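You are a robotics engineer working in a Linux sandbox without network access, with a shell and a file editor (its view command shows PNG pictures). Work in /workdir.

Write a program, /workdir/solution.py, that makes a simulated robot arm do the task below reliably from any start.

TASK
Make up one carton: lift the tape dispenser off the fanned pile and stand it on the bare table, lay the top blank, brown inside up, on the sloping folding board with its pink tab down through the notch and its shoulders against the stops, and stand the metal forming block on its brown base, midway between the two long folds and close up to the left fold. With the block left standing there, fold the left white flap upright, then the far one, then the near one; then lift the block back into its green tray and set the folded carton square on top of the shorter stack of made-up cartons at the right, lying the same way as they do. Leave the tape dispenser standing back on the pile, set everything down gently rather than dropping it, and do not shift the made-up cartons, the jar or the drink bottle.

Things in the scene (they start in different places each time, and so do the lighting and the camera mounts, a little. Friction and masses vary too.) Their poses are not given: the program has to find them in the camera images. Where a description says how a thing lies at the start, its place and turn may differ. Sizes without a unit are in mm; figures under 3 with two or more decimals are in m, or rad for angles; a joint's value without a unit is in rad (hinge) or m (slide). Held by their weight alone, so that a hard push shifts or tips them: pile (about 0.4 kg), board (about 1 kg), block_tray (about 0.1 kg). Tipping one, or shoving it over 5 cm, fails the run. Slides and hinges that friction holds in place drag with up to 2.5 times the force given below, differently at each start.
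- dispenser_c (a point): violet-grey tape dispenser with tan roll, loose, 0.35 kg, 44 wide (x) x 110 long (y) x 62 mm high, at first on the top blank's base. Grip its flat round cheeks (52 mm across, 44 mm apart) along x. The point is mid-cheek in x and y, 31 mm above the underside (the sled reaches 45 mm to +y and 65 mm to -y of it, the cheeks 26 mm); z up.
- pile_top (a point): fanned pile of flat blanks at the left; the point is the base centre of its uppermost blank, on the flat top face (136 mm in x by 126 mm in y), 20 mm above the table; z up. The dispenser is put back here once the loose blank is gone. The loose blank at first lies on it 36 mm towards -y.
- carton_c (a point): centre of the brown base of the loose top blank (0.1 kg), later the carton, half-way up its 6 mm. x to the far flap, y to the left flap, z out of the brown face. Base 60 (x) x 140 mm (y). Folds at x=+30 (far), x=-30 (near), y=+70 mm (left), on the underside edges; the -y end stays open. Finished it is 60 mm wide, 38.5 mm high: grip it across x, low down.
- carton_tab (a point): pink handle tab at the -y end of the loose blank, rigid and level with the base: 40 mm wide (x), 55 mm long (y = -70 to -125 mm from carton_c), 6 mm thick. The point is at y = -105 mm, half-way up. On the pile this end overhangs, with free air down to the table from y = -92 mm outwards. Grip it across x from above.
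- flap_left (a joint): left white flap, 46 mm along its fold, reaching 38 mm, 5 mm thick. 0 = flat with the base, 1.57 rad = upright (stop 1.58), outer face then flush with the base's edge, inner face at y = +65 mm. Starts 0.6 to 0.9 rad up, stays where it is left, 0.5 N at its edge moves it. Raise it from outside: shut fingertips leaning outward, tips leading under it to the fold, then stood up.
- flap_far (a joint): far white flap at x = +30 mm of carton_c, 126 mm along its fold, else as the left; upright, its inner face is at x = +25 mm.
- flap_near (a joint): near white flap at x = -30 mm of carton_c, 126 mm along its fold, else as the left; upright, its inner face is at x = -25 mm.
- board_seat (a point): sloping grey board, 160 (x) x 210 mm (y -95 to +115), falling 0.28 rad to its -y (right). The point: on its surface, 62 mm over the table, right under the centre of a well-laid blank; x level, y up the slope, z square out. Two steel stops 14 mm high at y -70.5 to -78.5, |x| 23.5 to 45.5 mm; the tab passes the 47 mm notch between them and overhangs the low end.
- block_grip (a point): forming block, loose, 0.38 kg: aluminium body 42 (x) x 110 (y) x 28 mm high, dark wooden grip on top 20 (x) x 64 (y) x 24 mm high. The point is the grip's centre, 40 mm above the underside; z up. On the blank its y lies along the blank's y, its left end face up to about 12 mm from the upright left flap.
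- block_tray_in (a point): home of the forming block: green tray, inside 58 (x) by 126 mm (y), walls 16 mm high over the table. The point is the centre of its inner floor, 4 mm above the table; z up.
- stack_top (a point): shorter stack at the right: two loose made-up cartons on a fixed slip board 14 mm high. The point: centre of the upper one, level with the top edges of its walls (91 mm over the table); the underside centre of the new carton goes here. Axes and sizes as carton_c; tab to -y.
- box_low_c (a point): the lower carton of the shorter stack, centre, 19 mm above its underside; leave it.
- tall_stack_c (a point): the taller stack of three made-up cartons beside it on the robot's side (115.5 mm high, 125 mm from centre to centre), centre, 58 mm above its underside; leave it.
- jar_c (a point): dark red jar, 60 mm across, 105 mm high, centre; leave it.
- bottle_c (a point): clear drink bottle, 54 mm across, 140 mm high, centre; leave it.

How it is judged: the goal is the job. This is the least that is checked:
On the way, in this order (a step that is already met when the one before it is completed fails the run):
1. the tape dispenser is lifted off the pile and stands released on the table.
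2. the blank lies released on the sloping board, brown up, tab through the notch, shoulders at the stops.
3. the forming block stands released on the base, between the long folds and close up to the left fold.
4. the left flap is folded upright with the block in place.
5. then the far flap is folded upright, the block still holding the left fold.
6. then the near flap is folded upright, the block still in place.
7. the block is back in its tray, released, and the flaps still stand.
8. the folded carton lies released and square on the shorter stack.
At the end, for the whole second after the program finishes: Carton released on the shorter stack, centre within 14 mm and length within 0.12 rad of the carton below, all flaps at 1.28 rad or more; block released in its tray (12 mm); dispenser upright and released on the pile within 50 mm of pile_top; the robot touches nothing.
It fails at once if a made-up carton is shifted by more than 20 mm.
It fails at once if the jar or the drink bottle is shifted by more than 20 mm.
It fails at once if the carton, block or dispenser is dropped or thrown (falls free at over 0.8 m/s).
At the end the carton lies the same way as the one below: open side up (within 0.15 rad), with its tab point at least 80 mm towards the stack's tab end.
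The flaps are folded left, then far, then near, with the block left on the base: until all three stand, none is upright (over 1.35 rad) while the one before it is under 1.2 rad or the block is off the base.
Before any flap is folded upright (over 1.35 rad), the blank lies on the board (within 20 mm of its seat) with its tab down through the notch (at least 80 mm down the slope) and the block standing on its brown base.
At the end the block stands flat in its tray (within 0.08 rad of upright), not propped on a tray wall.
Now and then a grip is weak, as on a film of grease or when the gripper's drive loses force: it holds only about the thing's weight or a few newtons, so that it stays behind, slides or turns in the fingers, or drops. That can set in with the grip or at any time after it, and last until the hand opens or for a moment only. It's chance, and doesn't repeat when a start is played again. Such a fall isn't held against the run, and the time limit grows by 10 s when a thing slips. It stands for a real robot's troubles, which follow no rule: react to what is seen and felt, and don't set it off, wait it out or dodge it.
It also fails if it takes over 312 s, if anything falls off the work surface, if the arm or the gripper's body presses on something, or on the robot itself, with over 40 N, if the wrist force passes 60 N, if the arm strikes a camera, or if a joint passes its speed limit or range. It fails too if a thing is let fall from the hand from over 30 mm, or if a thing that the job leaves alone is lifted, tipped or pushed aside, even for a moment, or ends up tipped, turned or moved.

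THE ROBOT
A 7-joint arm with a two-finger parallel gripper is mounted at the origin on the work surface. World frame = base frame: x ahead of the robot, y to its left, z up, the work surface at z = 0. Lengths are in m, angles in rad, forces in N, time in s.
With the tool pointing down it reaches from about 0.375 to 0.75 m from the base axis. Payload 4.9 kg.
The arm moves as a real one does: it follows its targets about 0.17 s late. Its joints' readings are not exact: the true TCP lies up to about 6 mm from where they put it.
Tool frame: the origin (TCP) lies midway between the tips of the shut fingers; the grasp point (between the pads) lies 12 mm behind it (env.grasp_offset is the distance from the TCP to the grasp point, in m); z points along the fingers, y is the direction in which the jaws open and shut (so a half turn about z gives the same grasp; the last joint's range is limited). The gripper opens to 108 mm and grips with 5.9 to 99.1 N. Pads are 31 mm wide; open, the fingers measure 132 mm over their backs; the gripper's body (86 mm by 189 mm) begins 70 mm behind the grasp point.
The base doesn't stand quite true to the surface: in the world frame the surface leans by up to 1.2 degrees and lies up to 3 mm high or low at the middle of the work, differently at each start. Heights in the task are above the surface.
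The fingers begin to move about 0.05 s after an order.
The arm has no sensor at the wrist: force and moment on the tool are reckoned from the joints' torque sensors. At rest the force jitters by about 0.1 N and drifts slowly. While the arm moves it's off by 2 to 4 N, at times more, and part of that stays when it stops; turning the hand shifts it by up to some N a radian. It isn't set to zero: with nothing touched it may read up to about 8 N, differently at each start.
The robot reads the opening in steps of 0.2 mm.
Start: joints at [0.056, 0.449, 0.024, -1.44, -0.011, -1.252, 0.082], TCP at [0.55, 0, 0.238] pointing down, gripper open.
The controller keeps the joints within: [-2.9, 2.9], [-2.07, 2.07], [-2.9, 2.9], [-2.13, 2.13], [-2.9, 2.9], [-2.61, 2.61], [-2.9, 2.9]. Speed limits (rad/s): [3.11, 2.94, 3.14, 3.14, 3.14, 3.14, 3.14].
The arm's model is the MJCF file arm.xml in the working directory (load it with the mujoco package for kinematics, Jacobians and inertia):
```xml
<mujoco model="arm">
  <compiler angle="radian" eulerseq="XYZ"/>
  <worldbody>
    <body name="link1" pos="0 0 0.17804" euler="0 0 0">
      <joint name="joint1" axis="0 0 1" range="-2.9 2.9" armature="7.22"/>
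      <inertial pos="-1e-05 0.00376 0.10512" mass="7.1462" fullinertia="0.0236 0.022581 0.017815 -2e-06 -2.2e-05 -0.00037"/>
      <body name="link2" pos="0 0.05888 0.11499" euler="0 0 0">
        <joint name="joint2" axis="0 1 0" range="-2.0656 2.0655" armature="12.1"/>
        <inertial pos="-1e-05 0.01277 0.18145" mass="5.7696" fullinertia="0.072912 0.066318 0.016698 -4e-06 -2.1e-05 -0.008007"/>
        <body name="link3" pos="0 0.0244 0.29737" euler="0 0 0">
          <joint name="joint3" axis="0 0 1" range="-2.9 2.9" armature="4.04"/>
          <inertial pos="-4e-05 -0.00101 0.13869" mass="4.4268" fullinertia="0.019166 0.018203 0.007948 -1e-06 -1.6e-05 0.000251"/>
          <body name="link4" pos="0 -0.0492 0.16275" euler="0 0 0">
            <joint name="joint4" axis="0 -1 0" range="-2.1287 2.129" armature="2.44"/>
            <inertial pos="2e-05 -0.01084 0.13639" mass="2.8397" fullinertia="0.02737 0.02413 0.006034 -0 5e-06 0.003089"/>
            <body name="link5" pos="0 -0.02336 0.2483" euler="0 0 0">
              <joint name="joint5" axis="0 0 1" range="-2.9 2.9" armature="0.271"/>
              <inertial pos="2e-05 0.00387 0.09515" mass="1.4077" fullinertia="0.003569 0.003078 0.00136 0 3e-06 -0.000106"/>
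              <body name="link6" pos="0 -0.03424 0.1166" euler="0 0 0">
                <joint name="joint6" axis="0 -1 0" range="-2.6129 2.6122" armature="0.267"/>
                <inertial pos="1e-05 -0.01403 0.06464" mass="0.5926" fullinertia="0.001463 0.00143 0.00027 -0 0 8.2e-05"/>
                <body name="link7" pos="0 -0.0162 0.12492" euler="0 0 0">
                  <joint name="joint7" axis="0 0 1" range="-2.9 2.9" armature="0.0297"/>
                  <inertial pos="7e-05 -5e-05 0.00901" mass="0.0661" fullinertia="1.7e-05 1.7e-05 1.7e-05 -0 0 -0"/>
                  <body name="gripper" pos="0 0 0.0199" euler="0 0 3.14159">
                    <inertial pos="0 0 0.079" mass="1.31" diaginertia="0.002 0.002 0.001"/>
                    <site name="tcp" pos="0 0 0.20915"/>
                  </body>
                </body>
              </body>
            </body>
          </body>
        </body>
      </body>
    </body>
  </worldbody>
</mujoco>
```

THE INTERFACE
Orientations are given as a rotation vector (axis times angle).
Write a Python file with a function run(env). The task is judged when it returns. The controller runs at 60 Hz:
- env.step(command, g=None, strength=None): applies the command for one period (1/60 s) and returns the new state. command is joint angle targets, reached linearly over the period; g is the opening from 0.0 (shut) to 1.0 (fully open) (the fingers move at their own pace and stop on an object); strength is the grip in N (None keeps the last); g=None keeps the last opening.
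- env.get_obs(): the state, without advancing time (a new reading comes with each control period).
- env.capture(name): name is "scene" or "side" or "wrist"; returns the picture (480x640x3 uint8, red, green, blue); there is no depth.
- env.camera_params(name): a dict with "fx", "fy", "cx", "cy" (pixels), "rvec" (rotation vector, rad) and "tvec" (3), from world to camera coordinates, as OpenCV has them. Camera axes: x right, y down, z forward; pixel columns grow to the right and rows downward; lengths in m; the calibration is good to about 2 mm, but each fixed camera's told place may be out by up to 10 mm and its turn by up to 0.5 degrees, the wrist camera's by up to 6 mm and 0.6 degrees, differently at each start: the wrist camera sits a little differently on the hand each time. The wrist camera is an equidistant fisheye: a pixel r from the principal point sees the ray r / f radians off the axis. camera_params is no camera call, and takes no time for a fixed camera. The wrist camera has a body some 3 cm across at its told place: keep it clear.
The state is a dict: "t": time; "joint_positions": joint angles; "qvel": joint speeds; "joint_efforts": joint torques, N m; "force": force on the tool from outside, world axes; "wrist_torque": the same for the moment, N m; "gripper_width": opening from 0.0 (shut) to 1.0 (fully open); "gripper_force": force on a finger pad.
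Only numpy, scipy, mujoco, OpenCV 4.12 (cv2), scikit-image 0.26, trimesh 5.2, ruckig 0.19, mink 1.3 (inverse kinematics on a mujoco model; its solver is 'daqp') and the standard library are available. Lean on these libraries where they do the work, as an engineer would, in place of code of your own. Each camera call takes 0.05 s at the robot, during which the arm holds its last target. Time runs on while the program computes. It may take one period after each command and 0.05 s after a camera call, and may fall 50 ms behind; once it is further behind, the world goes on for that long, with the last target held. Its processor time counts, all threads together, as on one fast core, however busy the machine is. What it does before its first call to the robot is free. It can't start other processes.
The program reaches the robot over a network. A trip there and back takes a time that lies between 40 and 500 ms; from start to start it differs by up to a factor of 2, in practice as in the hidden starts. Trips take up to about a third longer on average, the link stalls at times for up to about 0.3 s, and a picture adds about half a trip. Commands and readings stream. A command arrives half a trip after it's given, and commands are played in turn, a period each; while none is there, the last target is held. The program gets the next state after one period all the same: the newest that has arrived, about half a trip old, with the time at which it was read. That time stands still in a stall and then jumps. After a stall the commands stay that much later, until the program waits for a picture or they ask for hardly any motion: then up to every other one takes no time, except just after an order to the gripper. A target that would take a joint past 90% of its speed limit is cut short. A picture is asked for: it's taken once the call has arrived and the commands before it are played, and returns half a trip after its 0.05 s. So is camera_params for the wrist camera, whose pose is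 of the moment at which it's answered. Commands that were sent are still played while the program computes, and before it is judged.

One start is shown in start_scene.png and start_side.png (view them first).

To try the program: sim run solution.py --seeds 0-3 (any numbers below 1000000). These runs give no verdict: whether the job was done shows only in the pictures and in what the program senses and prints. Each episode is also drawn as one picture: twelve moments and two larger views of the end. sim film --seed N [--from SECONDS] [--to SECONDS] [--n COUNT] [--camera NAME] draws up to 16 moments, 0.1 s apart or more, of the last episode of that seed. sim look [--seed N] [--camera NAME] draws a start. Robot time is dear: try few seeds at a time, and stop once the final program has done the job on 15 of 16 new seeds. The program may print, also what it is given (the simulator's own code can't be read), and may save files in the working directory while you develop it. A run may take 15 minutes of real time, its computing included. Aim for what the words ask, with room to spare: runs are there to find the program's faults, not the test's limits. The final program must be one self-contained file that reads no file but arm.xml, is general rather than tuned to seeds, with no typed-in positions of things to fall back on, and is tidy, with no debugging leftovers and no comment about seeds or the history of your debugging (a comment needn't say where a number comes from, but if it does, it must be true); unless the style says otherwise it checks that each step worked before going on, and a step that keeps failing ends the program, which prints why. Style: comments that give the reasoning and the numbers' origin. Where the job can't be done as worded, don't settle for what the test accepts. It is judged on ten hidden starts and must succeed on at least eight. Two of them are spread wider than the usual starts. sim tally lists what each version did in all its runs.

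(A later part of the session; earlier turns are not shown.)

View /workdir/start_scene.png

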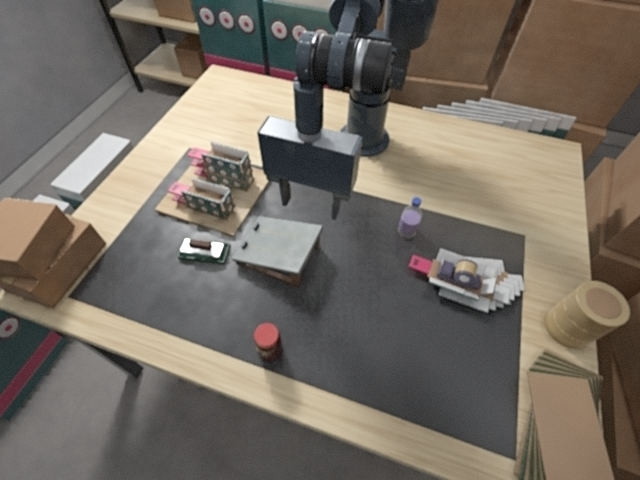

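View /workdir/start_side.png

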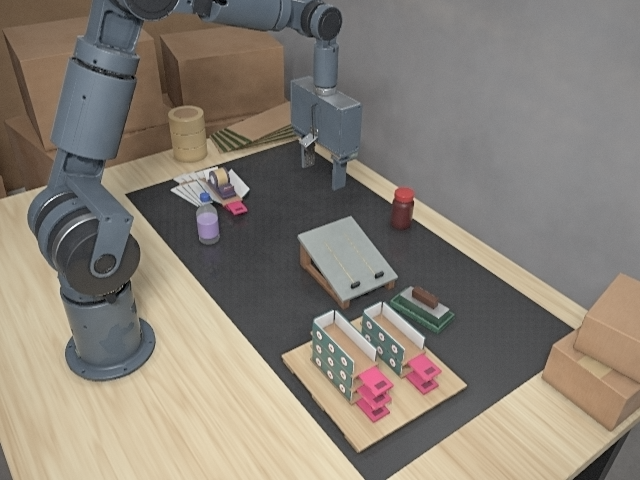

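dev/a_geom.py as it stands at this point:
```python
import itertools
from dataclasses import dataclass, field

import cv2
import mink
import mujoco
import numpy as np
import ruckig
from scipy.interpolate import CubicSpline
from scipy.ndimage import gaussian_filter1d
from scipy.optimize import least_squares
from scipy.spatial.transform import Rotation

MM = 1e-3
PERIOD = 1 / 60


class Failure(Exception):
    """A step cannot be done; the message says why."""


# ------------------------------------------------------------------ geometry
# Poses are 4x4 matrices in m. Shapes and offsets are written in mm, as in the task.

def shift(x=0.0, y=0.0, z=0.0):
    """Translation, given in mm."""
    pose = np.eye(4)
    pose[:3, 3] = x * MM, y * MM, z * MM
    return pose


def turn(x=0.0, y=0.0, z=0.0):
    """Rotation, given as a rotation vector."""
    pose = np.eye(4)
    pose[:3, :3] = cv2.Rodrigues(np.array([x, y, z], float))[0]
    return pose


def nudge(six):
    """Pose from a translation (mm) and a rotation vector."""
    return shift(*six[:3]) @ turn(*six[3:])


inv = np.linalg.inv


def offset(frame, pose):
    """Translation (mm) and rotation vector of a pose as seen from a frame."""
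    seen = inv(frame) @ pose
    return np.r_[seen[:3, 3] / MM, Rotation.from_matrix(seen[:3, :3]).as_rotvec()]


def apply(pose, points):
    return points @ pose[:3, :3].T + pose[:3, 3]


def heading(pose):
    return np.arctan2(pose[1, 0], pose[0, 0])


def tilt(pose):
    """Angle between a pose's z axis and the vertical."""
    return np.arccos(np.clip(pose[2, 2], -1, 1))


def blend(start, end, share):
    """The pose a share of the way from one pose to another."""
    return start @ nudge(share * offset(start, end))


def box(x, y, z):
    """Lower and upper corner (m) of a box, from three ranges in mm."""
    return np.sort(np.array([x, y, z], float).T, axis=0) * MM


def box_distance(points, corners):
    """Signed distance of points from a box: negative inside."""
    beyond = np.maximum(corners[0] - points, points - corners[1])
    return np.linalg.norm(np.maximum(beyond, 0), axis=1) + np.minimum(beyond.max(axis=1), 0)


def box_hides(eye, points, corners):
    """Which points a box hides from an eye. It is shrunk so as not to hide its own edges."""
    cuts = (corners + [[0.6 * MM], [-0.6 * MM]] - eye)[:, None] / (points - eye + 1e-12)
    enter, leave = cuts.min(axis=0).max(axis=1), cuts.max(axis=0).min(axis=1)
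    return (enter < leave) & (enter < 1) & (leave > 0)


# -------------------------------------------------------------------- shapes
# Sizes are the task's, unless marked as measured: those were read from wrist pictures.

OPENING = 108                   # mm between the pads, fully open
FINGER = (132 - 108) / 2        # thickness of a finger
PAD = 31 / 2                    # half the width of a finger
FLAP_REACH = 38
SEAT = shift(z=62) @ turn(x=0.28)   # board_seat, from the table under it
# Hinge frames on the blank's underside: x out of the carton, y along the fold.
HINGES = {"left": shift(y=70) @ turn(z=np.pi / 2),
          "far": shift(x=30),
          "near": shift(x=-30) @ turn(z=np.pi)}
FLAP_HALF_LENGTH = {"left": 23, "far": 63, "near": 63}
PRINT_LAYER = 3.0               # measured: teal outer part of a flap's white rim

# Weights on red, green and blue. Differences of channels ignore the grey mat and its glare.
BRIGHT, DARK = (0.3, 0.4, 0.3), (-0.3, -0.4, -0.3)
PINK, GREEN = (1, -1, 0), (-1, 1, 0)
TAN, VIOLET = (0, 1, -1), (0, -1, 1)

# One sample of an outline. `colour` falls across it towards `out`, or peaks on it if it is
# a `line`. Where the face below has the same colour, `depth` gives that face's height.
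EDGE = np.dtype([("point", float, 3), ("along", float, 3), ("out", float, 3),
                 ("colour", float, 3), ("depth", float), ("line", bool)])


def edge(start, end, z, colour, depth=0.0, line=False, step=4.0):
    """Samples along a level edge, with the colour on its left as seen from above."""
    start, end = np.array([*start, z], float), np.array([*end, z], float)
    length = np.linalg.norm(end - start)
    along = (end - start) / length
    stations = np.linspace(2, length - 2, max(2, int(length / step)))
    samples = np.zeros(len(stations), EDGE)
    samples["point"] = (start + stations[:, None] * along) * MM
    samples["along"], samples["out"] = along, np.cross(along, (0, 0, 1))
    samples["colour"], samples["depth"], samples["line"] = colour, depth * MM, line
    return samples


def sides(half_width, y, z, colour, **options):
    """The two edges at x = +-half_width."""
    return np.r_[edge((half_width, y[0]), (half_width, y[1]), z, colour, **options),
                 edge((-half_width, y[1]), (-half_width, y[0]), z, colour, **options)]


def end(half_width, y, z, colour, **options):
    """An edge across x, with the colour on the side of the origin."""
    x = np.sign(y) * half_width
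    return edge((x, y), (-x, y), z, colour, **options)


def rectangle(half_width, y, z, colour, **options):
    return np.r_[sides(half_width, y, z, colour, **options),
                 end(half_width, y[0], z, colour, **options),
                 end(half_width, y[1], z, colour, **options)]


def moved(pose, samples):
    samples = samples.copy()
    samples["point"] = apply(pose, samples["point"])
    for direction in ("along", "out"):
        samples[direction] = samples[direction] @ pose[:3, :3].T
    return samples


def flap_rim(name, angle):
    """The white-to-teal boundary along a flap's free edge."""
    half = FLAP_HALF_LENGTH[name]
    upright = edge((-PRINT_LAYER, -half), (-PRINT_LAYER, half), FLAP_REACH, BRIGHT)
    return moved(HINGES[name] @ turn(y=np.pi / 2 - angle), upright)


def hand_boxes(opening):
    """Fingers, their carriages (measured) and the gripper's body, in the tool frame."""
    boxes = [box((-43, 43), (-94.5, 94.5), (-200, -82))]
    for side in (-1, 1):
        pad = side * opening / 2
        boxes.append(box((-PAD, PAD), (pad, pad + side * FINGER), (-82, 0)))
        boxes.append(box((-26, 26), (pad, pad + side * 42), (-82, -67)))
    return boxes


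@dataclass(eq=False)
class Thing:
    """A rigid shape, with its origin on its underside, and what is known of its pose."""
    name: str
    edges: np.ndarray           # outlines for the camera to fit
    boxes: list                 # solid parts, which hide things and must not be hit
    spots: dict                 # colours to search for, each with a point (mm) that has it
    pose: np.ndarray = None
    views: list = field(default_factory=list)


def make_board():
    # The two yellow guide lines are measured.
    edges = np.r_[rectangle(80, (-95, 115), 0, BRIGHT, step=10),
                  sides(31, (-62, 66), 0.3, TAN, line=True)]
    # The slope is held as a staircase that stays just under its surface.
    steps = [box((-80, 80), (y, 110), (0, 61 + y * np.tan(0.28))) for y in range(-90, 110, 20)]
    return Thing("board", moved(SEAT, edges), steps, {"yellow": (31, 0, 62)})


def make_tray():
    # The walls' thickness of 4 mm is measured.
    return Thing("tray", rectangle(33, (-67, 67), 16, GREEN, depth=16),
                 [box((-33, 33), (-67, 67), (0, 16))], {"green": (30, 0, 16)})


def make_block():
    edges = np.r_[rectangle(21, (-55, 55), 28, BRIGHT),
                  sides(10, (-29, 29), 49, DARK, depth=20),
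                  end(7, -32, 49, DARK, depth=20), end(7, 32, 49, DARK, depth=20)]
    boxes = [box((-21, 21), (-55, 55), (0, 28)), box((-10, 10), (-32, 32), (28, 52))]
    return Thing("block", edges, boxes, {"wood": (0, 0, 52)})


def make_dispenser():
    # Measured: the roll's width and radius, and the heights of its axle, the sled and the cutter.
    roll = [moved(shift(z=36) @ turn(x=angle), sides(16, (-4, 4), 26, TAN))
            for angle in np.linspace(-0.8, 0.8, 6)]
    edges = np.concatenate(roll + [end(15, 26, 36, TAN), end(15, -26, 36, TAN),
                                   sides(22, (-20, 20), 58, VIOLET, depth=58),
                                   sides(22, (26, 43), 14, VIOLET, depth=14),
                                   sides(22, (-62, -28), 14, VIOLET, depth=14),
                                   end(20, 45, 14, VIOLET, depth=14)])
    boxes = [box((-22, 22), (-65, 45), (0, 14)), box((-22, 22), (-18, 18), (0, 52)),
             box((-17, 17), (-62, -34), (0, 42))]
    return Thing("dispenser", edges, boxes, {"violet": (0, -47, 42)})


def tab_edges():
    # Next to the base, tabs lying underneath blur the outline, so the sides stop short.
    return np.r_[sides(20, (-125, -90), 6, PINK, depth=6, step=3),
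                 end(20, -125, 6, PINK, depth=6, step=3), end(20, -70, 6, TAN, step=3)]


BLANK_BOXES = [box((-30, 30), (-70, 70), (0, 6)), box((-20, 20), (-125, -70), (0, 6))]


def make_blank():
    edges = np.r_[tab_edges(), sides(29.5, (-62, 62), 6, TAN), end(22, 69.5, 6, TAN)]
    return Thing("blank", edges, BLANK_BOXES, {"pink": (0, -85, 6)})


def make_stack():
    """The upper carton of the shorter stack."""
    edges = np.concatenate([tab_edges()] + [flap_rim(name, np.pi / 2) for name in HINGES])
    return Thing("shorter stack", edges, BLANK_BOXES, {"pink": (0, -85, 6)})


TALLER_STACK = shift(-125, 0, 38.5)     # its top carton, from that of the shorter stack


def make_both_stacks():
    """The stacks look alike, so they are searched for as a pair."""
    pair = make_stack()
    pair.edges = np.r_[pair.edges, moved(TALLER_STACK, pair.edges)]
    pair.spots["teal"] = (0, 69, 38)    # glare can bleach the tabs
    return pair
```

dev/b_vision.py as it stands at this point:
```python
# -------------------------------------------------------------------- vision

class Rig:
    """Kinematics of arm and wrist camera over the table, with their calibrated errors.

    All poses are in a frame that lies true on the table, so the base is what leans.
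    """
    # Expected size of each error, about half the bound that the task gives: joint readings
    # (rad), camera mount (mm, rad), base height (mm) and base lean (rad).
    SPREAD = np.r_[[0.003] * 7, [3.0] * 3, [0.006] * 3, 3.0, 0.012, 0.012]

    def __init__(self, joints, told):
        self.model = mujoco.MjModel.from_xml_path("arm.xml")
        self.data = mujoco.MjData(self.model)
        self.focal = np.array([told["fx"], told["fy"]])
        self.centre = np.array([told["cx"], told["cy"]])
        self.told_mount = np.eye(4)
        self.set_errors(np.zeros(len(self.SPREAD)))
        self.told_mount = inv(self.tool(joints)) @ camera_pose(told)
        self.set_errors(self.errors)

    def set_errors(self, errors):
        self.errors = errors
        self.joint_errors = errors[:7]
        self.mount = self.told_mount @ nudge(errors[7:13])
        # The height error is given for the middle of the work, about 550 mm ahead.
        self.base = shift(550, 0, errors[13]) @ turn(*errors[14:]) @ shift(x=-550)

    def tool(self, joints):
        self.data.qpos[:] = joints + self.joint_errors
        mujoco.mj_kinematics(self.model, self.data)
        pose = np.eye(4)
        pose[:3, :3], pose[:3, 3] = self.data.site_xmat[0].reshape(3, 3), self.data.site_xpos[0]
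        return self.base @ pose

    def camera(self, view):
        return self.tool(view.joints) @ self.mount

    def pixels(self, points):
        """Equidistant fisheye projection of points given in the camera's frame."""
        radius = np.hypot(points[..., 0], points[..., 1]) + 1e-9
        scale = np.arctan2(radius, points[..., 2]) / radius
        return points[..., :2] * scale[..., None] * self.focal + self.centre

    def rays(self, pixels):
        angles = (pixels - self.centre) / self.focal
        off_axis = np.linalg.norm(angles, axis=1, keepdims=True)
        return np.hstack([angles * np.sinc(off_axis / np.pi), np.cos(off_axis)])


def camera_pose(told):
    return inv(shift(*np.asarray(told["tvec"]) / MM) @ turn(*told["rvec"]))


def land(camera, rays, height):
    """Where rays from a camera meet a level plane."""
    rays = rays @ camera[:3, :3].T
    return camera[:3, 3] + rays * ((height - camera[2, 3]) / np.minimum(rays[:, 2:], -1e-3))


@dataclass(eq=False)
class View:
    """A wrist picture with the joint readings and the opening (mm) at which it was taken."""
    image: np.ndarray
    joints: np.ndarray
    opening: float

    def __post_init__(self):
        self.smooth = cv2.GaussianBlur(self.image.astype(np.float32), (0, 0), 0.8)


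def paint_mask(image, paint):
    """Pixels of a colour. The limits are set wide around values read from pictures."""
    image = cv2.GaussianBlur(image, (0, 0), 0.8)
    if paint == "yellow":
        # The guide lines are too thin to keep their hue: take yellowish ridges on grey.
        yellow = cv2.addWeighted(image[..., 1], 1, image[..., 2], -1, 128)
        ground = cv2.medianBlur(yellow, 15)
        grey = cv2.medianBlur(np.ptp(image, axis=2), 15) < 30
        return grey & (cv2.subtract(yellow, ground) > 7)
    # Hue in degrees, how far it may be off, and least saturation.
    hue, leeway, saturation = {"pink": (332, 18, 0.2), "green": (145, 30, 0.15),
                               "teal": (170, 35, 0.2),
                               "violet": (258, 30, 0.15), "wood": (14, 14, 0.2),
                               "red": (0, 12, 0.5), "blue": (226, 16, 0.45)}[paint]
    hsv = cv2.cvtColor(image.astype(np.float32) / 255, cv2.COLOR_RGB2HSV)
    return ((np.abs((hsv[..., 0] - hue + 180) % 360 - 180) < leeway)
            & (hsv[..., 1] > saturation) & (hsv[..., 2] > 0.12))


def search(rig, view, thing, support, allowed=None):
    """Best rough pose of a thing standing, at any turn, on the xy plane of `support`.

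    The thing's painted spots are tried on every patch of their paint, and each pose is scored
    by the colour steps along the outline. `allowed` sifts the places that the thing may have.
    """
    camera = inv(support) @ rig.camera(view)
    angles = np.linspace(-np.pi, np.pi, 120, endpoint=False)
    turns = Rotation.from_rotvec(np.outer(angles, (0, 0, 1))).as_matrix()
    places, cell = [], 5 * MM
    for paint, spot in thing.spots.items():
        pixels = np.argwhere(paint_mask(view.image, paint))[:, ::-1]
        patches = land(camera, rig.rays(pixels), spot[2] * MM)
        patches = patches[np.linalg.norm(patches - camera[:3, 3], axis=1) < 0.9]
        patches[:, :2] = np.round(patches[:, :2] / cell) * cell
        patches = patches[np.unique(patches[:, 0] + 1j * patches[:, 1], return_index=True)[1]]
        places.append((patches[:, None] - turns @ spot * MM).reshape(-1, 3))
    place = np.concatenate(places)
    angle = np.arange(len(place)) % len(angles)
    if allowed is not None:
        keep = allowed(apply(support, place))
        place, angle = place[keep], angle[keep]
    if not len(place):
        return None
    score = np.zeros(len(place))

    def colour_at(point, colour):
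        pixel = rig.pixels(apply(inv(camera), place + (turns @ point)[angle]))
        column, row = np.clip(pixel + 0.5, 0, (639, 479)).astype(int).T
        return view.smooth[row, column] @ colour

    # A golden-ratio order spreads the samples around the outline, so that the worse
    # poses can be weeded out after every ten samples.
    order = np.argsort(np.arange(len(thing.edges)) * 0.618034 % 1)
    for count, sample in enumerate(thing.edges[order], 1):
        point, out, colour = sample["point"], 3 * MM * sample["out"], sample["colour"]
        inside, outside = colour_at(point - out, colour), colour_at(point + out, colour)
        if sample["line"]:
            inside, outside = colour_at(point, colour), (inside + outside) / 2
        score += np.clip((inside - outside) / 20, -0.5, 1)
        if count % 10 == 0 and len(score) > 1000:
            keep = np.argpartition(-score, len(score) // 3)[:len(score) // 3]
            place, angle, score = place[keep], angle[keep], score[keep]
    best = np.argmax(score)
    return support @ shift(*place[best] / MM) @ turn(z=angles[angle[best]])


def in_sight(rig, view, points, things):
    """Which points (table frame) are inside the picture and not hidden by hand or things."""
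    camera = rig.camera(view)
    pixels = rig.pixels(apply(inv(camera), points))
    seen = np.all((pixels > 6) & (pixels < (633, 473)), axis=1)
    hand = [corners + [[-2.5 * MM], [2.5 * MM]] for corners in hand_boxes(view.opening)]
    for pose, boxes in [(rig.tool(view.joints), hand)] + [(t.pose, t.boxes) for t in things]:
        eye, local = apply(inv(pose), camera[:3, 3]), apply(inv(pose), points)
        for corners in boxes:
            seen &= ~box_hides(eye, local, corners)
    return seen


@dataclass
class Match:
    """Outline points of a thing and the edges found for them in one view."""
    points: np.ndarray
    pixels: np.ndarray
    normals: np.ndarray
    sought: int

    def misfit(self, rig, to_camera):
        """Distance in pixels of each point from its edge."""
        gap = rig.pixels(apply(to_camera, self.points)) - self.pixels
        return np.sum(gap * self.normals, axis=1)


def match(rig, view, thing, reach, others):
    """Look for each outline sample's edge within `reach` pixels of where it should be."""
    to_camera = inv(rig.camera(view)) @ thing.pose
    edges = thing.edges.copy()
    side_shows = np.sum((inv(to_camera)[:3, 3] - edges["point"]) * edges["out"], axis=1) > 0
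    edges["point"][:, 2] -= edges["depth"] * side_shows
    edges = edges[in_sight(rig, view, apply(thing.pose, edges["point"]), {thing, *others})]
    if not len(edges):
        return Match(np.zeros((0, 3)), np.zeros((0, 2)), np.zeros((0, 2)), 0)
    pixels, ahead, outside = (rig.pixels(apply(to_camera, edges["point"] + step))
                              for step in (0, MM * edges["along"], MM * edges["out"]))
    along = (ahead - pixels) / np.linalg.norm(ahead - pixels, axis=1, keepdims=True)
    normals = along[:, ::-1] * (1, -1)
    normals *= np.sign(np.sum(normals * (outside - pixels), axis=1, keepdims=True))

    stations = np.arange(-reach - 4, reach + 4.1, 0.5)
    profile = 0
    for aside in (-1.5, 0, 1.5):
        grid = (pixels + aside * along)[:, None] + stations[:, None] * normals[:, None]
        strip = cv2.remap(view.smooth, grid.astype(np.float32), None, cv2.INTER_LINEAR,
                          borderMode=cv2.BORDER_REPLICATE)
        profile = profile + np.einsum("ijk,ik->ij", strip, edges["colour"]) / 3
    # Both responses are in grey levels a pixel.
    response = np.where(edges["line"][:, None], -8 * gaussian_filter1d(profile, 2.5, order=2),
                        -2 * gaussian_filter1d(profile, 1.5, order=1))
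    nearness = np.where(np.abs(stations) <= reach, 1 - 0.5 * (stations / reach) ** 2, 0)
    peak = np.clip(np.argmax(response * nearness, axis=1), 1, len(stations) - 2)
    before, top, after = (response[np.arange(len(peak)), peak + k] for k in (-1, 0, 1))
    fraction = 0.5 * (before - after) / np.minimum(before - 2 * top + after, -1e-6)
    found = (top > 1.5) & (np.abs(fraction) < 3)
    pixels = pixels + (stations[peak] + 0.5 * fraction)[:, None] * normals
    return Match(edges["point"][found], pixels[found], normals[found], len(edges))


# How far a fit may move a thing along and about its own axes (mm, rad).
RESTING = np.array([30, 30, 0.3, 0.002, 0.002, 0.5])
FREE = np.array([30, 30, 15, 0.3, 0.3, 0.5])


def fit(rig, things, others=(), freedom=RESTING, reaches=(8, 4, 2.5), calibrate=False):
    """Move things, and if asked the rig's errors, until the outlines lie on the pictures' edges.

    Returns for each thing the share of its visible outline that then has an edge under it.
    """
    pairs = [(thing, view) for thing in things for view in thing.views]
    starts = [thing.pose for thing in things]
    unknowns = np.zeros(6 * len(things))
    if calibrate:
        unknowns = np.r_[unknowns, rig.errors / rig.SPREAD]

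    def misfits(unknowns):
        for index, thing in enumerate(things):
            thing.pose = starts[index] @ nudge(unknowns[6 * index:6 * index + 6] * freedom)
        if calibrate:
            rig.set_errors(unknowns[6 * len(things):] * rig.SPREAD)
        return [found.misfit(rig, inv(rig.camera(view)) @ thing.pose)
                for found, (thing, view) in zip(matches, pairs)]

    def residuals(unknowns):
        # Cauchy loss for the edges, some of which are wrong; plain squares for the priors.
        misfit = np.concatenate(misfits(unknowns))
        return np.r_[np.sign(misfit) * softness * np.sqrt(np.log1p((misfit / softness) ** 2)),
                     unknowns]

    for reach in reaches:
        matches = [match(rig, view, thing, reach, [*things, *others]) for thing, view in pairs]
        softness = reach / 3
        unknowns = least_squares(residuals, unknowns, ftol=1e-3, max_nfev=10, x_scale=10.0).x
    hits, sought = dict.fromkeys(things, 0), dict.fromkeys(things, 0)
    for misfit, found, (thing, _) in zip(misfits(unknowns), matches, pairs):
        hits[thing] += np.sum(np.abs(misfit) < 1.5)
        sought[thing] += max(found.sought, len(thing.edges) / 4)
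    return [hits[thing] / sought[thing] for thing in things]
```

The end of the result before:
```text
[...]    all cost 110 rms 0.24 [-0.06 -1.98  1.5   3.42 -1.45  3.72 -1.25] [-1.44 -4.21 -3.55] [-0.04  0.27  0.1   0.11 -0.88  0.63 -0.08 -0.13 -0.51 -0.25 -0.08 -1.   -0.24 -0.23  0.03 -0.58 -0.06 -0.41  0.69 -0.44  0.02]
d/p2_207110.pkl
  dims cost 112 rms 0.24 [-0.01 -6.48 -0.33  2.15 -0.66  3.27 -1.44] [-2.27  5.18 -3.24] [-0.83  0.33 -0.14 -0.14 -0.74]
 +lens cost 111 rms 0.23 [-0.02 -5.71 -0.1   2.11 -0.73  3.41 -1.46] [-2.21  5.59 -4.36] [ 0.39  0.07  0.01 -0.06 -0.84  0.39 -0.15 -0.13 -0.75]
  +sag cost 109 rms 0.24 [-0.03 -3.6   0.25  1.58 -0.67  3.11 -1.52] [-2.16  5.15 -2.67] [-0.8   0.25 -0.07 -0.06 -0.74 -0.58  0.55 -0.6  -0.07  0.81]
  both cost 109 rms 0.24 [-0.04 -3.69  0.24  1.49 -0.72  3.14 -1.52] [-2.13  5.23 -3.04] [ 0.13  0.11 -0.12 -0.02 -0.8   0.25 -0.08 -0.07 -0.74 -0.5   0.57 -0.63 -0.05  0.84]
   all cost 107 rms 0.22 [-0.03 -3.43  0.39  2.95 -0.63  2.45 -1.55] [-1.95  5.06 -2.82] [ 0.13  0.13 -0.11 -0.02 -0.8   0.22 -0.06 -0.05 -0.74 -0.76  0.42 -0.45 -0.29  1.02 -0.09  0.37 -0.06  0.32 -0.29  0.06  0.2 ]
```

```bash
cd /workdir; python - <<'E'
s=open('dev/a_geom.py').read()
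s=s.replace('(31, 0, 62)','(30, 0, 62)').replace('sides(31, (-62, 66), 0.3,','sides(30, (-62, 66), 0.7,')
s=s.replace('TAN, VIOLET = (0, 1, -1), (0, -1, 1)\n','TAN, VIOLET = (0, 1, -1), (0, -1, 1)\nWHITE_TO_TEAL = (1.2, -0.6, 0)\n')
s=s.replace('''def box_hides(''','''def box_points(boxes, spacing=12 * MM):
    """Points spread over the surfaces of boxes."""
    clouds = []
    for corners in boxes:
        axes = [np.linspace(low, high, int((high - low) / spacing) + 2) for low, high in corners.T]
        grid = np.stack(np.meshgrid(*axes), axis=-1).reshape(-1, 3)
        clouds.append(grid[box_distance(grid, corners) > -1e-6])
    return np.concatenate(clouds)


def box_hides(''')
a=s.index('def flap_rim');b=s.index('@dataclass(eq=False)')
s=s[:a]+'''def flap_frame(name, angle):
    """A flap's frame in the blank's: z from the fold to the free edge, x out of its outer face."""
    return HINGES[name] @ turn(y=UPRIGHT - angle)


def flap_rim(name, angle, line=False):
    """The white-to-teal boundary along a flap's free edge, or the teal as a line."""
    half, x = FLAP_HALF_LENGTH[name], -PRINT_LAYER / 2 if line else -PRINT_LAYER
    rim = edge((x, -half), (x, half), FLAP_REACH, GREEN if line else WHITE_TO_TEAL, line=line)
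    return moved(flap_frame(name, angle), rim)


def finger_boxes(opening):
    """The fingers and their carriages (measured), in the tool frame."""
    boxes = []
    for side in (-1, 1):
        pad = side * opening / 2
        boxes.append(box((-PAD, PAD), (pad, pad + side * FINGER), (-70, 0)))
        boxes.append(box((-18, 18), (pad, pad + side * 42), (-95, -70)))
    return boxes


# The gripper's body as the camera sees it (measured), and as it is kept clear of things:
# the task's box, widened for the bracket on its back, and the wrist camera.
BODY_SEEN = [box((-25, 25), (-94.5, 94.5), (-200, -95))]
BODY = [box((-60, 43), (-94.5, 94.5), (-130, -82)), box((50, 95), (5, 45), (-210, -170))]


'''+s[b:]
s=s.replace('FLAP_REACH = 38\n','FLAP_REACH = 38\nUPRIGHT = np.pi / 2\n')
a=s.index('BLANK_BOXES =')
s=s[:a]+'''class Blank(Thing):
    """A blank or carton, whose shape follows the angles of its flaps."""

    def __init__(self, name, angle):
        super().__init__(name, None, None, {"pink": (0, -85, 6)})
        self.flaps = {}
        self.bend(dict.fromkeys(HINGES, angle), rims=angle == UPRIGHT)

    def bend(self, angles, rims=True):
        """Set flap angles. The rims are of use to a fit only once the angles are known."""
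        self.flaps.update(angles)
        edges = [tab_edges()]
        self.boxes = [box((-30, 30), (-70, 70), (0, 6)), box((-20, 20), (-125, -70), (0, 6))]
        for name, angle in self.flaps.items():
            half = FLAP_HALF_LENGTH[name]
            # Where the inner face of the 5 mm flap comes out of the 6 mm base.
            crease = min(0, (6 * np.cos(angle) - 5) / np.sin(angle))
            edges.append(moved(HINGES[name], edge((crease, -half), (crease, half), 6, TAN, step=6)))
            if rims:
                edges.append(flap_rim(name, angle))
            for reach in (0, 12, 24):
                strip = box((-4, 0), (-half, half), (reach, reach + 12))
                self.boxes.append(np.sort(apply(flap_frame(name, angle), strip), axis=0))
        self.edges = np.concatenate(edges)


STACK_TOP = shift(z=38.5)               # a carton's top, from its underside
TALLER_STACK = shift(-125, 0, 38.5)     # its top carton, from that of the shorter stack


def make_both_stacks():
    """The stacks look alike, so they are searched for as a pair, by their teal rims."""
    top = np.concatenate([tab_edges()[::2]] + [flap_rim(name, UPRIGHT, True) for name in HINGES])
    boxes = [box((-30, 30), (-125, 70), (-52.5, 38.5)), box((-155, -95), (-125, 70), (-52.5, 77))]
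    return Thing("stacks", np.r_[top, moved(TALLER_STACK, top)], boxes,
                 {"pink": (0, -85, 6), "teal": (0, 69, 38)})


def make_round(name, radius, height):
    """An upright cylinder, as three boxes that contain it."""
    return Thing(name, None, [box((-x * radius, x * radius), (-y * radius, y * radius), (0, height))
                              for x, y in ((1, 0.55), (0.84, 0.84), (0.55, 1))], {})


def clearance(points, things):
    """Least distance (mm) from points in the table frame to any of the things."""
    return min(box_distance(local, corners).min()
               for thing in things for local in [apply(inv(thing.pose), points)]
               for corners in thing.boxes) / MM


'''
open('dev/a_geom.py','w').write(s)
s=open('dev/b_vision.py').read()
s=s.replace('[[0.003] * 7, [3.0] * 3','[[0.005] * 7, [4.0] * 3').replace('about half the bound that the task gives','going by the bounds that the task gives')
s=s.replace('hand = [corners + [[-2.5 * MM], [2.5 * MM]] for corners in hand_boxes(view.opening)]','hand = [corners + [[-2 * MM], [2 * MM]] for corners in finger_boxes(view.opening) + BODY_SEEN]')
s+='''def flap_angles(rig, view, blank, others):
    """Angle of each flap whose rim shows: the one that puts the rim on the sharpest edge."""
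    to_camera = inv(rig.camera(view)) @ blank.pose
    angles, result = np.arange(0.1, 1.68, 0.015), {}
    for name in HINGES:
        rims = np.concatenate([flap_rim(name, angle) for angle in angles])
        shades = []
        for side in (-1, 1):
            pixels = rig.pixels(apply(to_camera, rims["point"] + side * 1.4 * MM * rims["out"]))
            shades.append(cv2.remap(view.smooth, pixels[None].astype(np.float32), None,
                                    cv2.INTER_LINEAR)[0] @ WHITE_TO_TEAL)
        seen = in_sight(rig, view, apply(blank.pose, rims["point"]), others)
        steps = np.median(((shades[0] - shades[1]) * seen).reshape(len(angles), -1), axis=1)
        if steps.max() > 10:
            result[name] = min(angles[np.argmax(steps)], UPRIGHT)
    return result


def lids(image, camera, to_rays, paint, height, diameter):
    """Places, in the arm's work area, of patches of paint that are the size of a round lid."""
    count, labels, stats, _ = cv2.connectedComponentsWithStats(
        paint_mask(image, paint).astype(np.uint8))
    found = []
    for label in np.argsort(-stats[1:, cv2.CC_STAT_AREA])[:12] + 1:
        patch = land(camera, to_rays(np.argwhere(labels == label)[:, ::-1]), height * MM)[:, :2]
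        x, y = patch.mean(axis=0)
        if len(patch) > 12 and 0.15 < x < 1.0 and abs(y) < 0.6:
            # A disc's diameter is four standard deviations of its points.
            width = 4 * np.sqrt(max(np.linalg.eigvalsh(np.cov(patch.T))[0], 0)) / MM
            if 0.6 * diameter < width < 1.5 * diameter:
                found.append(np.array([x, y]))
    return found


'''
open('dev/b_vision.py','w').write(s)
E
cat > dev/d_job.py <<'E'
# ------------------------------------------------------------------- the job

TABLE = np.eye(4)
SAFE_HEIGHT = 165       # mm: the fingertips pass over the tallest thing, the 140 mm bottle
GOOD_FIT = 0.65         # share of an outline that must lie on edges
ATTEMPTS = 4


class Slip(Exception):
    """A thing is not, or no longer, held as it should be."""


@dataclass
class Grip:
    """How to hold a thing."""
    poses: list         # of the tool in the thing's frame, best first
    width: float        # mm between the pads when they hold it
    opening: float      # mm between them on the way in and out
    strength: float     # N


def grip_poses(y, z, depth, leans):
    """Jaws across x, the tips `depth` past the point (0, y, z), the hand leaning towards +y."""
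    return [shift(0, y, z) @ turn(x=-lean) @ turn(z=flip) @ ACROSS @ shift(z=depth)
            for flip in (0, np.pi) for lean in leans]


# Pads on the middle of the cheeks, opened little so as to stay off the blank's raised flaps.
DISPENSER_GRIP = Grip(grip_poses(-4, 36, 11, (0, 0.2, -0.2, 0.4)), 44, 58, 40)
# Far enough out on the tab that the tips, which reach below it, miss the board's low end.
# The hand leans when the tab lies close to the board's high end or to the bottle.
TAB_GRIP = Grip(grip_poses(-116, 3, 9, (0.1, 0.2, 0.3, 0.4, 0.5, 0.6, 0.68, -0.2)), 40, 60, 50)
# The tips stay 4 mm above the upright flaps.
BLOCK_GRIP = Grip(grip_poses(0, 48, 11.5, (0, -0.15, 0.15, -0.3)), 20, 36, 40)
# The tips reach to 1.5 mm above the underside, so that the base takes the squeeze.
CARTON_GRIP = Grip(grip_poses(-6, 13, 11.5, (0,)), 60, 84, 20)


def near(pose, radius):
    """A sieve for search(): places within `radius` mm of a pose, seen from above."""
    return lambda places: np.linalg.norm(places[:, :2] - pose[:2, 3], axis=1) < radius * MM


def at_height(pose, height):
    return shift(z=height - pose[2, 3] / MM) @ pose


def fold_path(hinge, start, lean, face, thickness):
    """Tool poses that carry a flap's free edge along its arc, from `start` to upright.

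    `face` is the tool's pose as seen from the lower edge of the finger face that pushes.
    That face leans outward at first, its tip under the flap, and stands up along with it.
    As it follows the arc nothing has to slide, so friction cannot jam the flap.
    """
    poses = []
    for angle in np.linspace(start, UPRIGHT, 12):
        leaning = lean * np.clip((1.45 - angle) / max(1.45 - start, 0.6), 0, 1)
        rim = FLAP_REACH * np.array([np.cos(angle), 0, np.sin(angle)])
        # The tip leads by 14 mm, or by less if its heel would come within 3 mm of the board.
        lead = min(14, (rim[2] - 3 - thickness * np.sin(leaning)) / np.cos(leaning))
        poses.append(hinge @ shift(*rim) @ turn(y=leaning) @ shift(z=-lead) @ face)
    return poses


class Job:
    def __init__(self, env):
        self.env = env
        self.arm = Arm(env)
        self.rig = self.arm.rig
        self.board, self.tray, self.block = make_board(), make_tray(), make_block()
        self.dispenser, self.stacks = make_dispenser(), make_both_stacks()
        self.blank, self.stack = Blank("blank", 0.75), Blank("shorter stack", UPRIGHT)
        # The fan's spread around pile_top is measured.
        self.pile = Thing("pile", None, [box((-110, 80), (-70, 150), (-20, 0))], {})
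        self.jar, self.bottle = make_round("jar", 30, 105), make_round("bottle", 27, 140)

    def others(self, *left_out):
        """The things whose places are known, apart from some."""
        things = (self.board, self.tray, self.block, self.dispenser, self.stacks, self.blank,
                  self.pile, self.jar, self.bottle)
        return [thing for thing in things if thing.pose is not None and thing not in left_out]

    @property
    def seat(self):
        return self.board.pose @ SEAT

    # ---- getting about and looking

    def travel(self, goal):
        """Take the empty hand to a pose: straight if there is room, else over everything."""
        here = self.arm.pose
        hand = box_points(finger_boxes(self.arm.opening) + finger_boxes(OPENING) + BODY, 25 * MM)
        swept = np.concatenate([apply(blend(here, goal, share), hand)
                                for share in np.linspace(0, 1, 16)])
        if self.stacks.pose is not None and clearance(swept, self.others()) > 20:
            self.arm.move(goal)
            return
        for pose in (here, goal):
            if pose[2, 3] / MM < SAFE_HEIGHT:
                self.arm.move(at_height(pose, SAFE_HEIGHT))
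        self.arm.move(goal)

    def view(self, target, yaw, distance=300, slant=(0, 0), row=170):
        """Picture a place from a distance (mm), with the hand turned by `yaw` and slanted.

        The place appears at the given pixel row; the fingertips begin at row 260.
        """
        ray = self.rig.rays(np.array([[self.rig.centre[0], row]]))[0]
        outward = target[:2, 3] / np.linalg.norm(target[:2, 3])
        # At the ends of the arm's reach, a view from a little off to the side will do.
        for turn_back, aside in itertools.product((1, 0.7, 0), (0, 40, -40, 80, -80, 130, -130)):
            pose = (shift(*aside * outward) @ shift(*target[:3, 3] / MM) @ turn(*slant)
                    @ turn(z=yaw * turn_back) @ DOWN
                    @ shift(*-apply(self.rig.mount, ray * distance * MM) / MM))
            if self.arm.reaches(pose, at_height(pose, SAFE_HEIGHT)):
                hand = box_points(finger_boxes(self.arm.opening) + BODY, 20 * MM)
                while clearance(apply(pose, hand), self.others()) < 25:
                    pose = shift(z=10) @ pose
                self.travel(pose)
                return self.arm.look()
        raise Failure("there is no place within reach to look from")

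    def spot(self, thing, view, support, allowed=None):
        """Search a view for a thing and fit it there. Returns the quality of the fit."""
        pose = search(self.rig, view, thing, support, allowed)
        if pose is None:
            return 0.0
        thing.pose, thing.views = pose, [view]
        return self.refine(thing)

    def refine(self, thing, **options):
        screens = [other for other in (self.board, self.block, self.dispenser)
                   if other.pose is not None]
        return fit(self.rig, [thing], screens, **options)[0]

    def close_up(self, thing, middle, support):
        """Fix a roughly known thing from above; against glare, retry from other sides."""
        rough = thing.pose
        for yaw, slant in ((np.pi / 2, (0, 0)), (np.pi / 2, (-0.3, 0)), (0, (0, 0.25))):
            view = self.view(rough @ middle, yaw, 320, slant)
            if self.spot(thing, view, support, near(rough, 60)) > GOOD_FIT:
                return view
        raise Failure(f"the {thing.name} cannot be made out")

    def survey(self):
        """Find everything, and calibrate arm and camera on what is seen."""
        arm, rig, board = self.arm, self.rig, self.board
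        arm.jaws(0, wait=False)
        # From this high the fisheye takes in the whole of the arm's reach.
        arm.move(shift(480, 0, 420) @ DOWN)
        overview = arm.look()
        self.find_bystanders(overview)
        board.pose = search(rig, overview, board, TABLE)
        if board.pose is None:
            raise Failure("the board is not in sight")
        middle = board.pose[1, 3]
        for thing, height, allowed in ((self.tray, 0, None),
                                       (self.blank, 20, lambda at: at[:, 1] > middle),
                                       (self.stacks, 52.5, lambda at: at[:, 1] < middle)):
            thing.pose = search(rig, overview, thing, shift(z=height), allowed)
            if thing.pose is None:
                raise Failure(f"the {thing.name} cannot be found")

        # Turning and slanting the hand over the board tells the camera's errors from the arm's.
        slanted = self.view(self.seat, 0, slant=(-0.2, 0.3), row=200)
        if self.spot(board, slanted, TABLE, near(board.pose, 60)) < GOOD_FIT / 2:
            raise Failure("the board cannot be made out")
        board.views += [overview, self.view(self.seat, -np.pi / 2, 330)]
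        fit(rig, [board], reaches=(24, 12, 6, 3), calibrate=True)

        between = self.view(self.stacks.pose @ shift(-50, -25, 38), 0, 400)
        self.spot(self.stacks, between, shift(z=52.5), near(self.stacks.pose, 200))
        self.stack.pose = self.stacks.pose
        self.close_up(self.stack, shift(0, -25, 20), shift(z=52.5))
        self.stack.views.append(between)

        view = self.close_up(self.tray, TABLE, TABLE)
        if self.spot(self.block, view, shift(z=4), near(self.tray.pose, 30)) < GOOD_FIT:
            self.block.pose = self.tray.pose
            self.close_up(self.block, TABLE, shift(z=4))
        self.tray.views.append(overview)
        board.views.append(self.view(self.seat, np.pi / 2, slant=(0.28, 0), row=210))

        view = self.close_up(self.blank, shift(y=-15), shift(z=20))
        if self.spot(self.dispenser, view, shift(z=26), near(self.blank.pose, 70)) < GOOD_FIT:
            self.dispenser.pose = self.blank.pose
            self.close_up(self.dispenser, TABLE, shift(z=26))
        self.blank.bend(flap_angles(rig, view, self.blank, [self.dispenser]))

        things = [board, self.stack, self.tray, self.block, self.blank, self.dispenser]
        for thing, quality in zip(things, fit(rig, things, reaches=(6, 3), calibrate=True)):
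            if quality < GOOD_FIT / 2:
                raise Failure(f"the views of the {thing.name} disagree")
        self.stacks.pose = self.stack.pose
        self.pile.pose = self.blank.pose @ shift(y=36)
        self.face_left(self.tray)
        self.face_left(self.block)

    def face_left(self, thing):
        """Tray and block look the same turned by half a turn: take y to be their left end."""
        if thing in (self.tray, self.block) and thing.pose[1, 1] < 0:
            thing.pose = thing.pose @ turn(z=np.pi)

    def find_bystanders(self, overview):
        """Place jar and bottle by their lids, from the most exact camera that sees them."""
        sources = [(overview.image, self.rig.camera(overview), self.rig.rays)]
        for name in ("scene", "side"):
            told = self.env.camera_params(name)

            def rays(pixels, told=told):
                return np.c_[(pixels - (told["cx"], told["cy"])) / (told["fx"], told["fy"]),
                             np.ones(len(pixels))]
            sources.append((self.env.capture(name), camera_pose(told), rays))
        # The lids' colours and the width of the bottle's are measured.
        for thing, lid in ((self.jar, ("red", 100, 60)), (self.bottle, ("blue", 135, 27))):
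            places = [place for source in sources for place in lids(*source, *lid)]
            if not places:
                raise Failure(f"the {thing.name} cannot be found")
            thing.pose = shift(*places[0] / MM)

    def inspect(self, thing, yaw=np.pi / 2):
        """Measure a released thing where it should be, and look around if it is not there."""
        expected = thing.pose
        middle = shift(*thing.edges["point"].mean(axis=0) / MM)
        view = self.view(expected @ middle, yaw + np.clip(heading(expected), -0.3, 0.3), 280)
        thing.views = [view]
        if self.refine(thing, freedom=FREE, reaches=(10, 5, 2.5)) < GOOD_FIT:
            thing.pose = expected
            self.recover(thing)
        self.face_left(thing)
        if thing is self.blank:
            thing.bend(flap_angles(self.rig, thing.views[-1], thing, [self.block]))

    def recover(self, thing):
        raise Failure(f"the {thing.name} is lost")

    # ---- moving things

    def choose(self, thing, grip, goal):
        """The first way to hold a thing that leaves room at both ends, else the roomiest."""
        body = box_points(BODY)
        hand = np.r_[body, box_points(finger_boxes(grip.opening))]
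        hand = hand[hand[:, 2] < -40 * MM]      # the tips are meant to come close to things
        best, most = None, 0.0
        for hold in grip.poses:
            ends = [thing.pose @ hold, goal @ hold]
            if all(self.arm.reaches(pose, pose @ shift(z=-70)) for pose in ends):
                swept = [apply(pose @ shift(z=-back), hand) for pose in ends for back in (0, 35)]
                room = clearance(np.concatenate(swept), self.others(thing))
                if room > 15:
                    return hold
                if room > most + 1:
                    best, most = hold, room
        if best is None:
            raise Failure(f"there is no room to grip the {thing.name}")
        return best

    def check_grip(self, grip):
        if abs(self.arm.opening - grip.width) > 4:
            raise Slip("it is not between the fingers")

    def check_hold(self, thing, hold):
        """Look at the thing in the hand. Returns the tool's pose in its frame."""
        view = self.arm.look()
        thing.pose, thing.views = self.arm.pose @ inv(hold), [view]
        quality = fit(self.rig, [thing], freedom=FREE, reaches=(12, 6, 3))[0]
        seen = inv(thing.pose) @ self.arm.pose
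        print("   hold", thing.name, round(quality, 2), offset(inv(hold), inv(seen)))
        return hold

    def carry(self, thing, grip, hold, goal):
        """Take a held thing to a tool pose, as low as what lies between allows."""
        here = self.arm.pose
        load = np.r_[apply(inv(hold), box_points(thing.boxes, 20 * MM)),
                     box_points(finger_boxes(grip.width) + BODY, 25 * MM)]
        swept = np.concatenate([apply(at_height(blend(here, goal, share), 0), load)
                                for share in np.linspace(0, 1, 16)])
        height = max(here[2, 3], goal[2, 3]) / MM
        while clearance(swept + (0, 0, height * MM), self.others(thing)) < 14:
            height += 8
        for pose in (at_height(here, height), at_height(goal, height), goal):
            self.arm.move(pose, speed=CARRY, until=lambda: self.check_grip(grip))

    def touch(self, goal, force):
        """Creep towards a pose until something pushes back with a force (N)."""
        arm = self.arm
        arm.settle()
        against = arm.pose[:3, 3] - goal[:3, 3]
        against /= np.linalg.norm(against)
        rest = arm.force()
        return arm.move(goal, speed=5, until=lambda: (arm.state["force"] - rest) @ against > force)

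    def transfer(self, thing, grip, goal, arrived, slide=0):
        """Move a thing to a pose, over again until `arrived()` holds of what is seen.

        With `slide`, it touches down that many mm towards +y and is then drawn into place.
        """
        arm = self.arm
        for _ in range(ATTEMPTS):
            hold = self.choose(thing, grip, goal)
            grasp = thing.pose @ hold
            arm.jaws(grip.opening, grip.strength, wait=False)
            self.travel(grasp @ shift(z=-70))
            arm.jaws(grip.opening)
            arm.move(grasp, speed=2 * SLOW)
            arm.settle()
            arm.jaws(0)
            try:
                self.check_grip(grip)
                arm.move(grasp @ shift(z=-20), speed=SLOW)
                hold = self.check_hold(thing, hold)
                if thing is self.blank:
                    arm.move(grasp @ shift(z=-60), speed=CARRY)
                self.carry(thing, grip, hold, goal @ shift(0, slide, 45) @ hold)
                arm.move(goal @ shift(0, slide, 20) @ hold, speed=CARRY)
                hold = self.check_hold(thing, hold)
                arm.move(goal @ shift(0, slide, 4) @ hold, speed=SLOW)
                felt = self.touch(goal @ shift(0, slide, -4) @ hold, 4)
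                print("   touch", felt, offset(goal, arm.pose @ inv(hold)))
                if slide:
                    felt = self.touch(arm.pose @ inv(hold) @ shift(0, -slide - 1, 0.5) @ hold, 4)
                    print("   slide", felt, offset(goal, arm.pose @ inv(hold)))
            except Slip as slip:
                print(f"the {thing.name} slipped: {slip}")
            thing.pose = arm.pose @ inv(hold)
            arm.jaws(grip.opening)
            arm.move(arm.pose @ shift(z=-60), speed=2 * SLOW)
            self.inspect(thing)
            print("   placed", thing.name, offset(goal, thing.pose))
            if arrived():
                return
        raise Failure(f"the {thing.name} is not in place after {ATTEMPTS} attempts")

    def lies_at(self, thing, goal, x, y, yaw):
        """Whether a thing lies flat at a pose, within limits in mm and rad."""
        return bool(np.all(np.abs(offset(goal, thing.pose)) < (x, y, 4, 0.06, 0.08, yaw)))

    def parking_place(self):
        """The nearest bare place for the dispenser that is out of the way of the later work."""
        footprint = box_points([box((-45, 45), (-65, 45), (10, 10))], 20 * MM)
        ways = self.blank.pose[:2, 3] + np.outer(np.linspace(0, 1, 8),
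                                                 (self.seat - self.blank.pose)[:2, 3])
        steps = sorted(itertools.product(range(-300, 301, 20), repeat=2), key=np.linalg.norm)
        for step in steps:
            place = shift(*self.dispenser.pose[:2, 3] / MM + step) @ turn(z=heading(self.blank.pose))
            points = apply(place, footprint)
            if (0.42 < np.linalg.norm(place[:2, 3]) < 0.76
                    and np.linalg.norm(ways - place[:2, 3], axis=1).min() > 0.11
                    and clearance(points, self.others(self.dispenser)) > 10
                    and clearance(points, [self.board, self.jar, self.bottle, self.stacks]) > 70
                    and self.arm.reaches(place @ DISPENSER_GRIP.poses[0],
                                         place @ shift(z=SAFE_HEIGHT) @ ACROSS)):
                return place
        raise Failure("there is no bare place for the dispenser")

    # ---- folding

    def plan_fold(self, name):
        """Opening and path for a fold, with as much lean as reach and room allow."""
        hinge = self.blank.pose @ HINGES[name] @ shift(x=-0.5)
        angle = self.blank.flaps[name]
        # Shut, the fingers push with their side; the camera faces away from the base.
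        side = shift(x=PAD) @ turn(z=np.pi * (name == "near")) @ DOWN
        ways = [(0, side, 2 * PAD, lean) for lean in (0.35, 0.25, 0.15, 0.0)]
        # The elbow cannot bend enough to bring the hand behind a flap that is close to the
        # base. Then the open hand stands over the carton and draws it up with one pad.
        pad = shift(x=-OPENING / 2) @ turn(z=np.pi * (name == "near")) @ ACROSS
        if name != "left":
            ways[3:3] = [(OPENING, pad, FINGER, lean) for lean in (0.2, 0.1, 0.0)]
        for opening, face, thickness, lean in ways:
            if lean and FLAP_REACH * np.sin(angle) - thickness * np.sin(lean) < 10:
                continue    # leaning, the tip would not get under so low a flap
            path = fold_path(hinge, min(angle, 0.9) - 0.2, lean, face, thickness)
            path.insert(0, hinge @ shift(x=4) @ inv(hinge) @ path[0])
            body = np.concatenate([apply(pose, box_points(BODY)) for pose in path[::4]])
            if (self.arm.reaches(hinge @ shift(z=70) @ inv(hinge) @ path[0], *path)
                    and clearance(body, self.others()) > 10):
                print("   fold", name, opening, lean)
                return opening, path
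        raise Failure(f"the {name} flap is out of reach")

    def fold(self, name):
        arm = self.arm
        for _ in range(ATTEMPTS):
            opening, path = self.plan_fold(name)
            hinge = self.blank.pose @ HINGES[name]
            up, back = (hinge @ step @ inv(hinge) for step in (shift(z=70), shift(x=5)))
            arm.jaws(opening, 40, wait=False)
            self.travel(up @ path[0])
            arm.jaws(opening)
            arm.move(path[0], speed=2 * SLOW)
            arm.move(*path[1:], speed=30)
            arm.settle()
            arm.move(back @ path[-1], speed=SLOW)
            arm.move(up @ back @ path[-1], speed=CARRY)
            self.blank.bend({name: UPRIGHT})
            self.inspect(self.blank, heading(arm.pose) - heading(self.blank.pose))
            print("   flaps", self.blank.flaps, offset(self.seat, self.blank.pose))
            if self.blank.flaps[name] > 1.45:
                return
        raise Failure(f"the {name} flap does not stand after {ATTEMPTS} attempts")

    # ---- the whole

    def run(self):
        dispenser, blank, block = self.dispenser, self.blank, self.block
        self.survey()

        place = self.parking_place()
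        self.transfer(dispenser, DISPENSER_GRIP, place,
                      lambda: self.lies_at(dispenser, place, 20, 20, 0.4))
        seated = self.seat @ shift(y=-0.5)
        self.transfer(blank, TAB_GRIP, seated, lambda: self.lies_at(blank, seated, 3.5, 2.5, 0.04),
                      slide=3)
        place = blank.pose @ shift(0, 5, 6)
        self.transfer(block, BLOCK_GRIP, place, lambda: self.lies_at(block, place, 2, 4, 0.03))
        for name in HINGES:
            self.fold(name)
        self.inspect(block)
        place = self.tray.pose @ shift(z=4)
        self.transfer(block, BLOCK_GRIP, place, lambda: self.lies_at(block, place, 7, 7, 0.12))
        self.inspect(blank)
        place = self.stack.pose @ STACK_TOP
        self.transfer(blank, CARTON_GRIP, place, lambda: self.lies_at(blank, place, 4, 7, 0.06))
        self.inspect(dispenser)
        place = self.pile.pose @ shift(y=5)
        self.transfer(dispenser, DISPENSER_GRIP, place,
                      lambda: self.lies_at(dispenser, place, 20, 20, 0.5))


def run(env):
    try:
        Job(env).run()
        print("done: the carton is made up and stacked")
    except Failure as failure:
        print(f"stopped: {failure}")
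E
cat > dev/z_log.py <<'E'


import pickle as _pk
np.set_printoptions(precision=3,suppress=True,linewidth=170,legacy='1.25')
_run=run
def run(env):
    L=[];FITS=[];EV=[];VS=[];J=[]
    class E:
        def __getattr__(s,n):return getattr(env,n)
        def step(s,q,g=None,strength=None):
            if 'HOOK' in globals(): g,strength=HOOK(L,EV,g,strength)
            o=env.step(q,g,strength);L.append(np.r_[o['t'],q,o['joint_positions'],o['force'],o['wrist_torque'],o['gripper_width']*108,o['gripper_force']]);return o
    now=lambda:L[-1][0] if L else 0
    g=globals();f0=fit
    import builtins
    g['print']=lambda *a:builtins.print('%6.1f'%now(),*a)
    def f1(rig,things,*a,**k):
        r=f0(rig,things,*a,**k)
        for t,q in zip(things,r):FITS.append((now(),t.name,t.edges,t.boxes,t.pose,[VS.index(v) for v in t.views],rig.errors.copy(),q))
        if k.get('calibrate') and len(things)>1:
            print('fit',np.array(r),rig.errors*np.r_[[1000]*7,1,1,1,[1000]*3,1,1000,1000]);print(' '.join('%s(%.0f %.0f %.2f)'%(t.name,*t.pose[:2,3]*1000,heading(t.pose)) for t in J[0].others()),J[0].blank.flaps)
        elif min(r)<.8 and things[0].name!='stacks':print('lowfit',things[0].name,np.array(r))
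        return r
    g['fit']=f1
    l0=Arm.look
    def l1(s,*a,**k):v=l0(s,*a,**k);VS.append(v);v.t=now();return v
    Arm.look=l1
    def wrap(n):
        m=getattr(Job,n)
        def w(s,*a,**k):
            if not J:J.append(s)
            e=[n,getattr(a[0],'name',a[0] if isinstance(a[0],str) else '') if a else '',now(),None];EV.append(e)
            try:return m(s,*a,**k)
            finally:e[3]=now()
        setattr(Job,n,w)
    for n in('survey','transfer','touch','fold','carry'):wrap(n)
    key=int(env.camera_params('scene')['tvec'][0]*1e6);builtins.print('key',key)
    try:_run(E())
    finally:_pk.dump(dict(L=np.array(L),F=FITS,EV=EV,V=[(v.image,v.joints,v.opening,v.t) for v in VS]),open('d/r_%d.pkl'%key,'wb'))
E
cat > dev/mk.sh <<'E'
cd /workdir; cat dev/a_geom.py dev/b_vision.py dev/c_arm.py dev/d_job.py > solution.py; cat solution.py dev/z_log.py > dev/try.py
E
sh dev/mk.sh; time sim run dev/try.py --seeds 0
```

```text
seed 0: ran (3.73 s)
  peaks (forces smoothed over 0.04 s; joint_speed as a share of its limit): {'wrist_N': 1.69, 'joint_speed': 0.24}
  printed:
    key 176361
       1.9 stopped: the bottle cannot be found
seed 0 drawn, picture: /workdir/pics/film_10_0.png
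1 run

real	0m11.011s
user	0m0.046s
sys	0m0.012s
```

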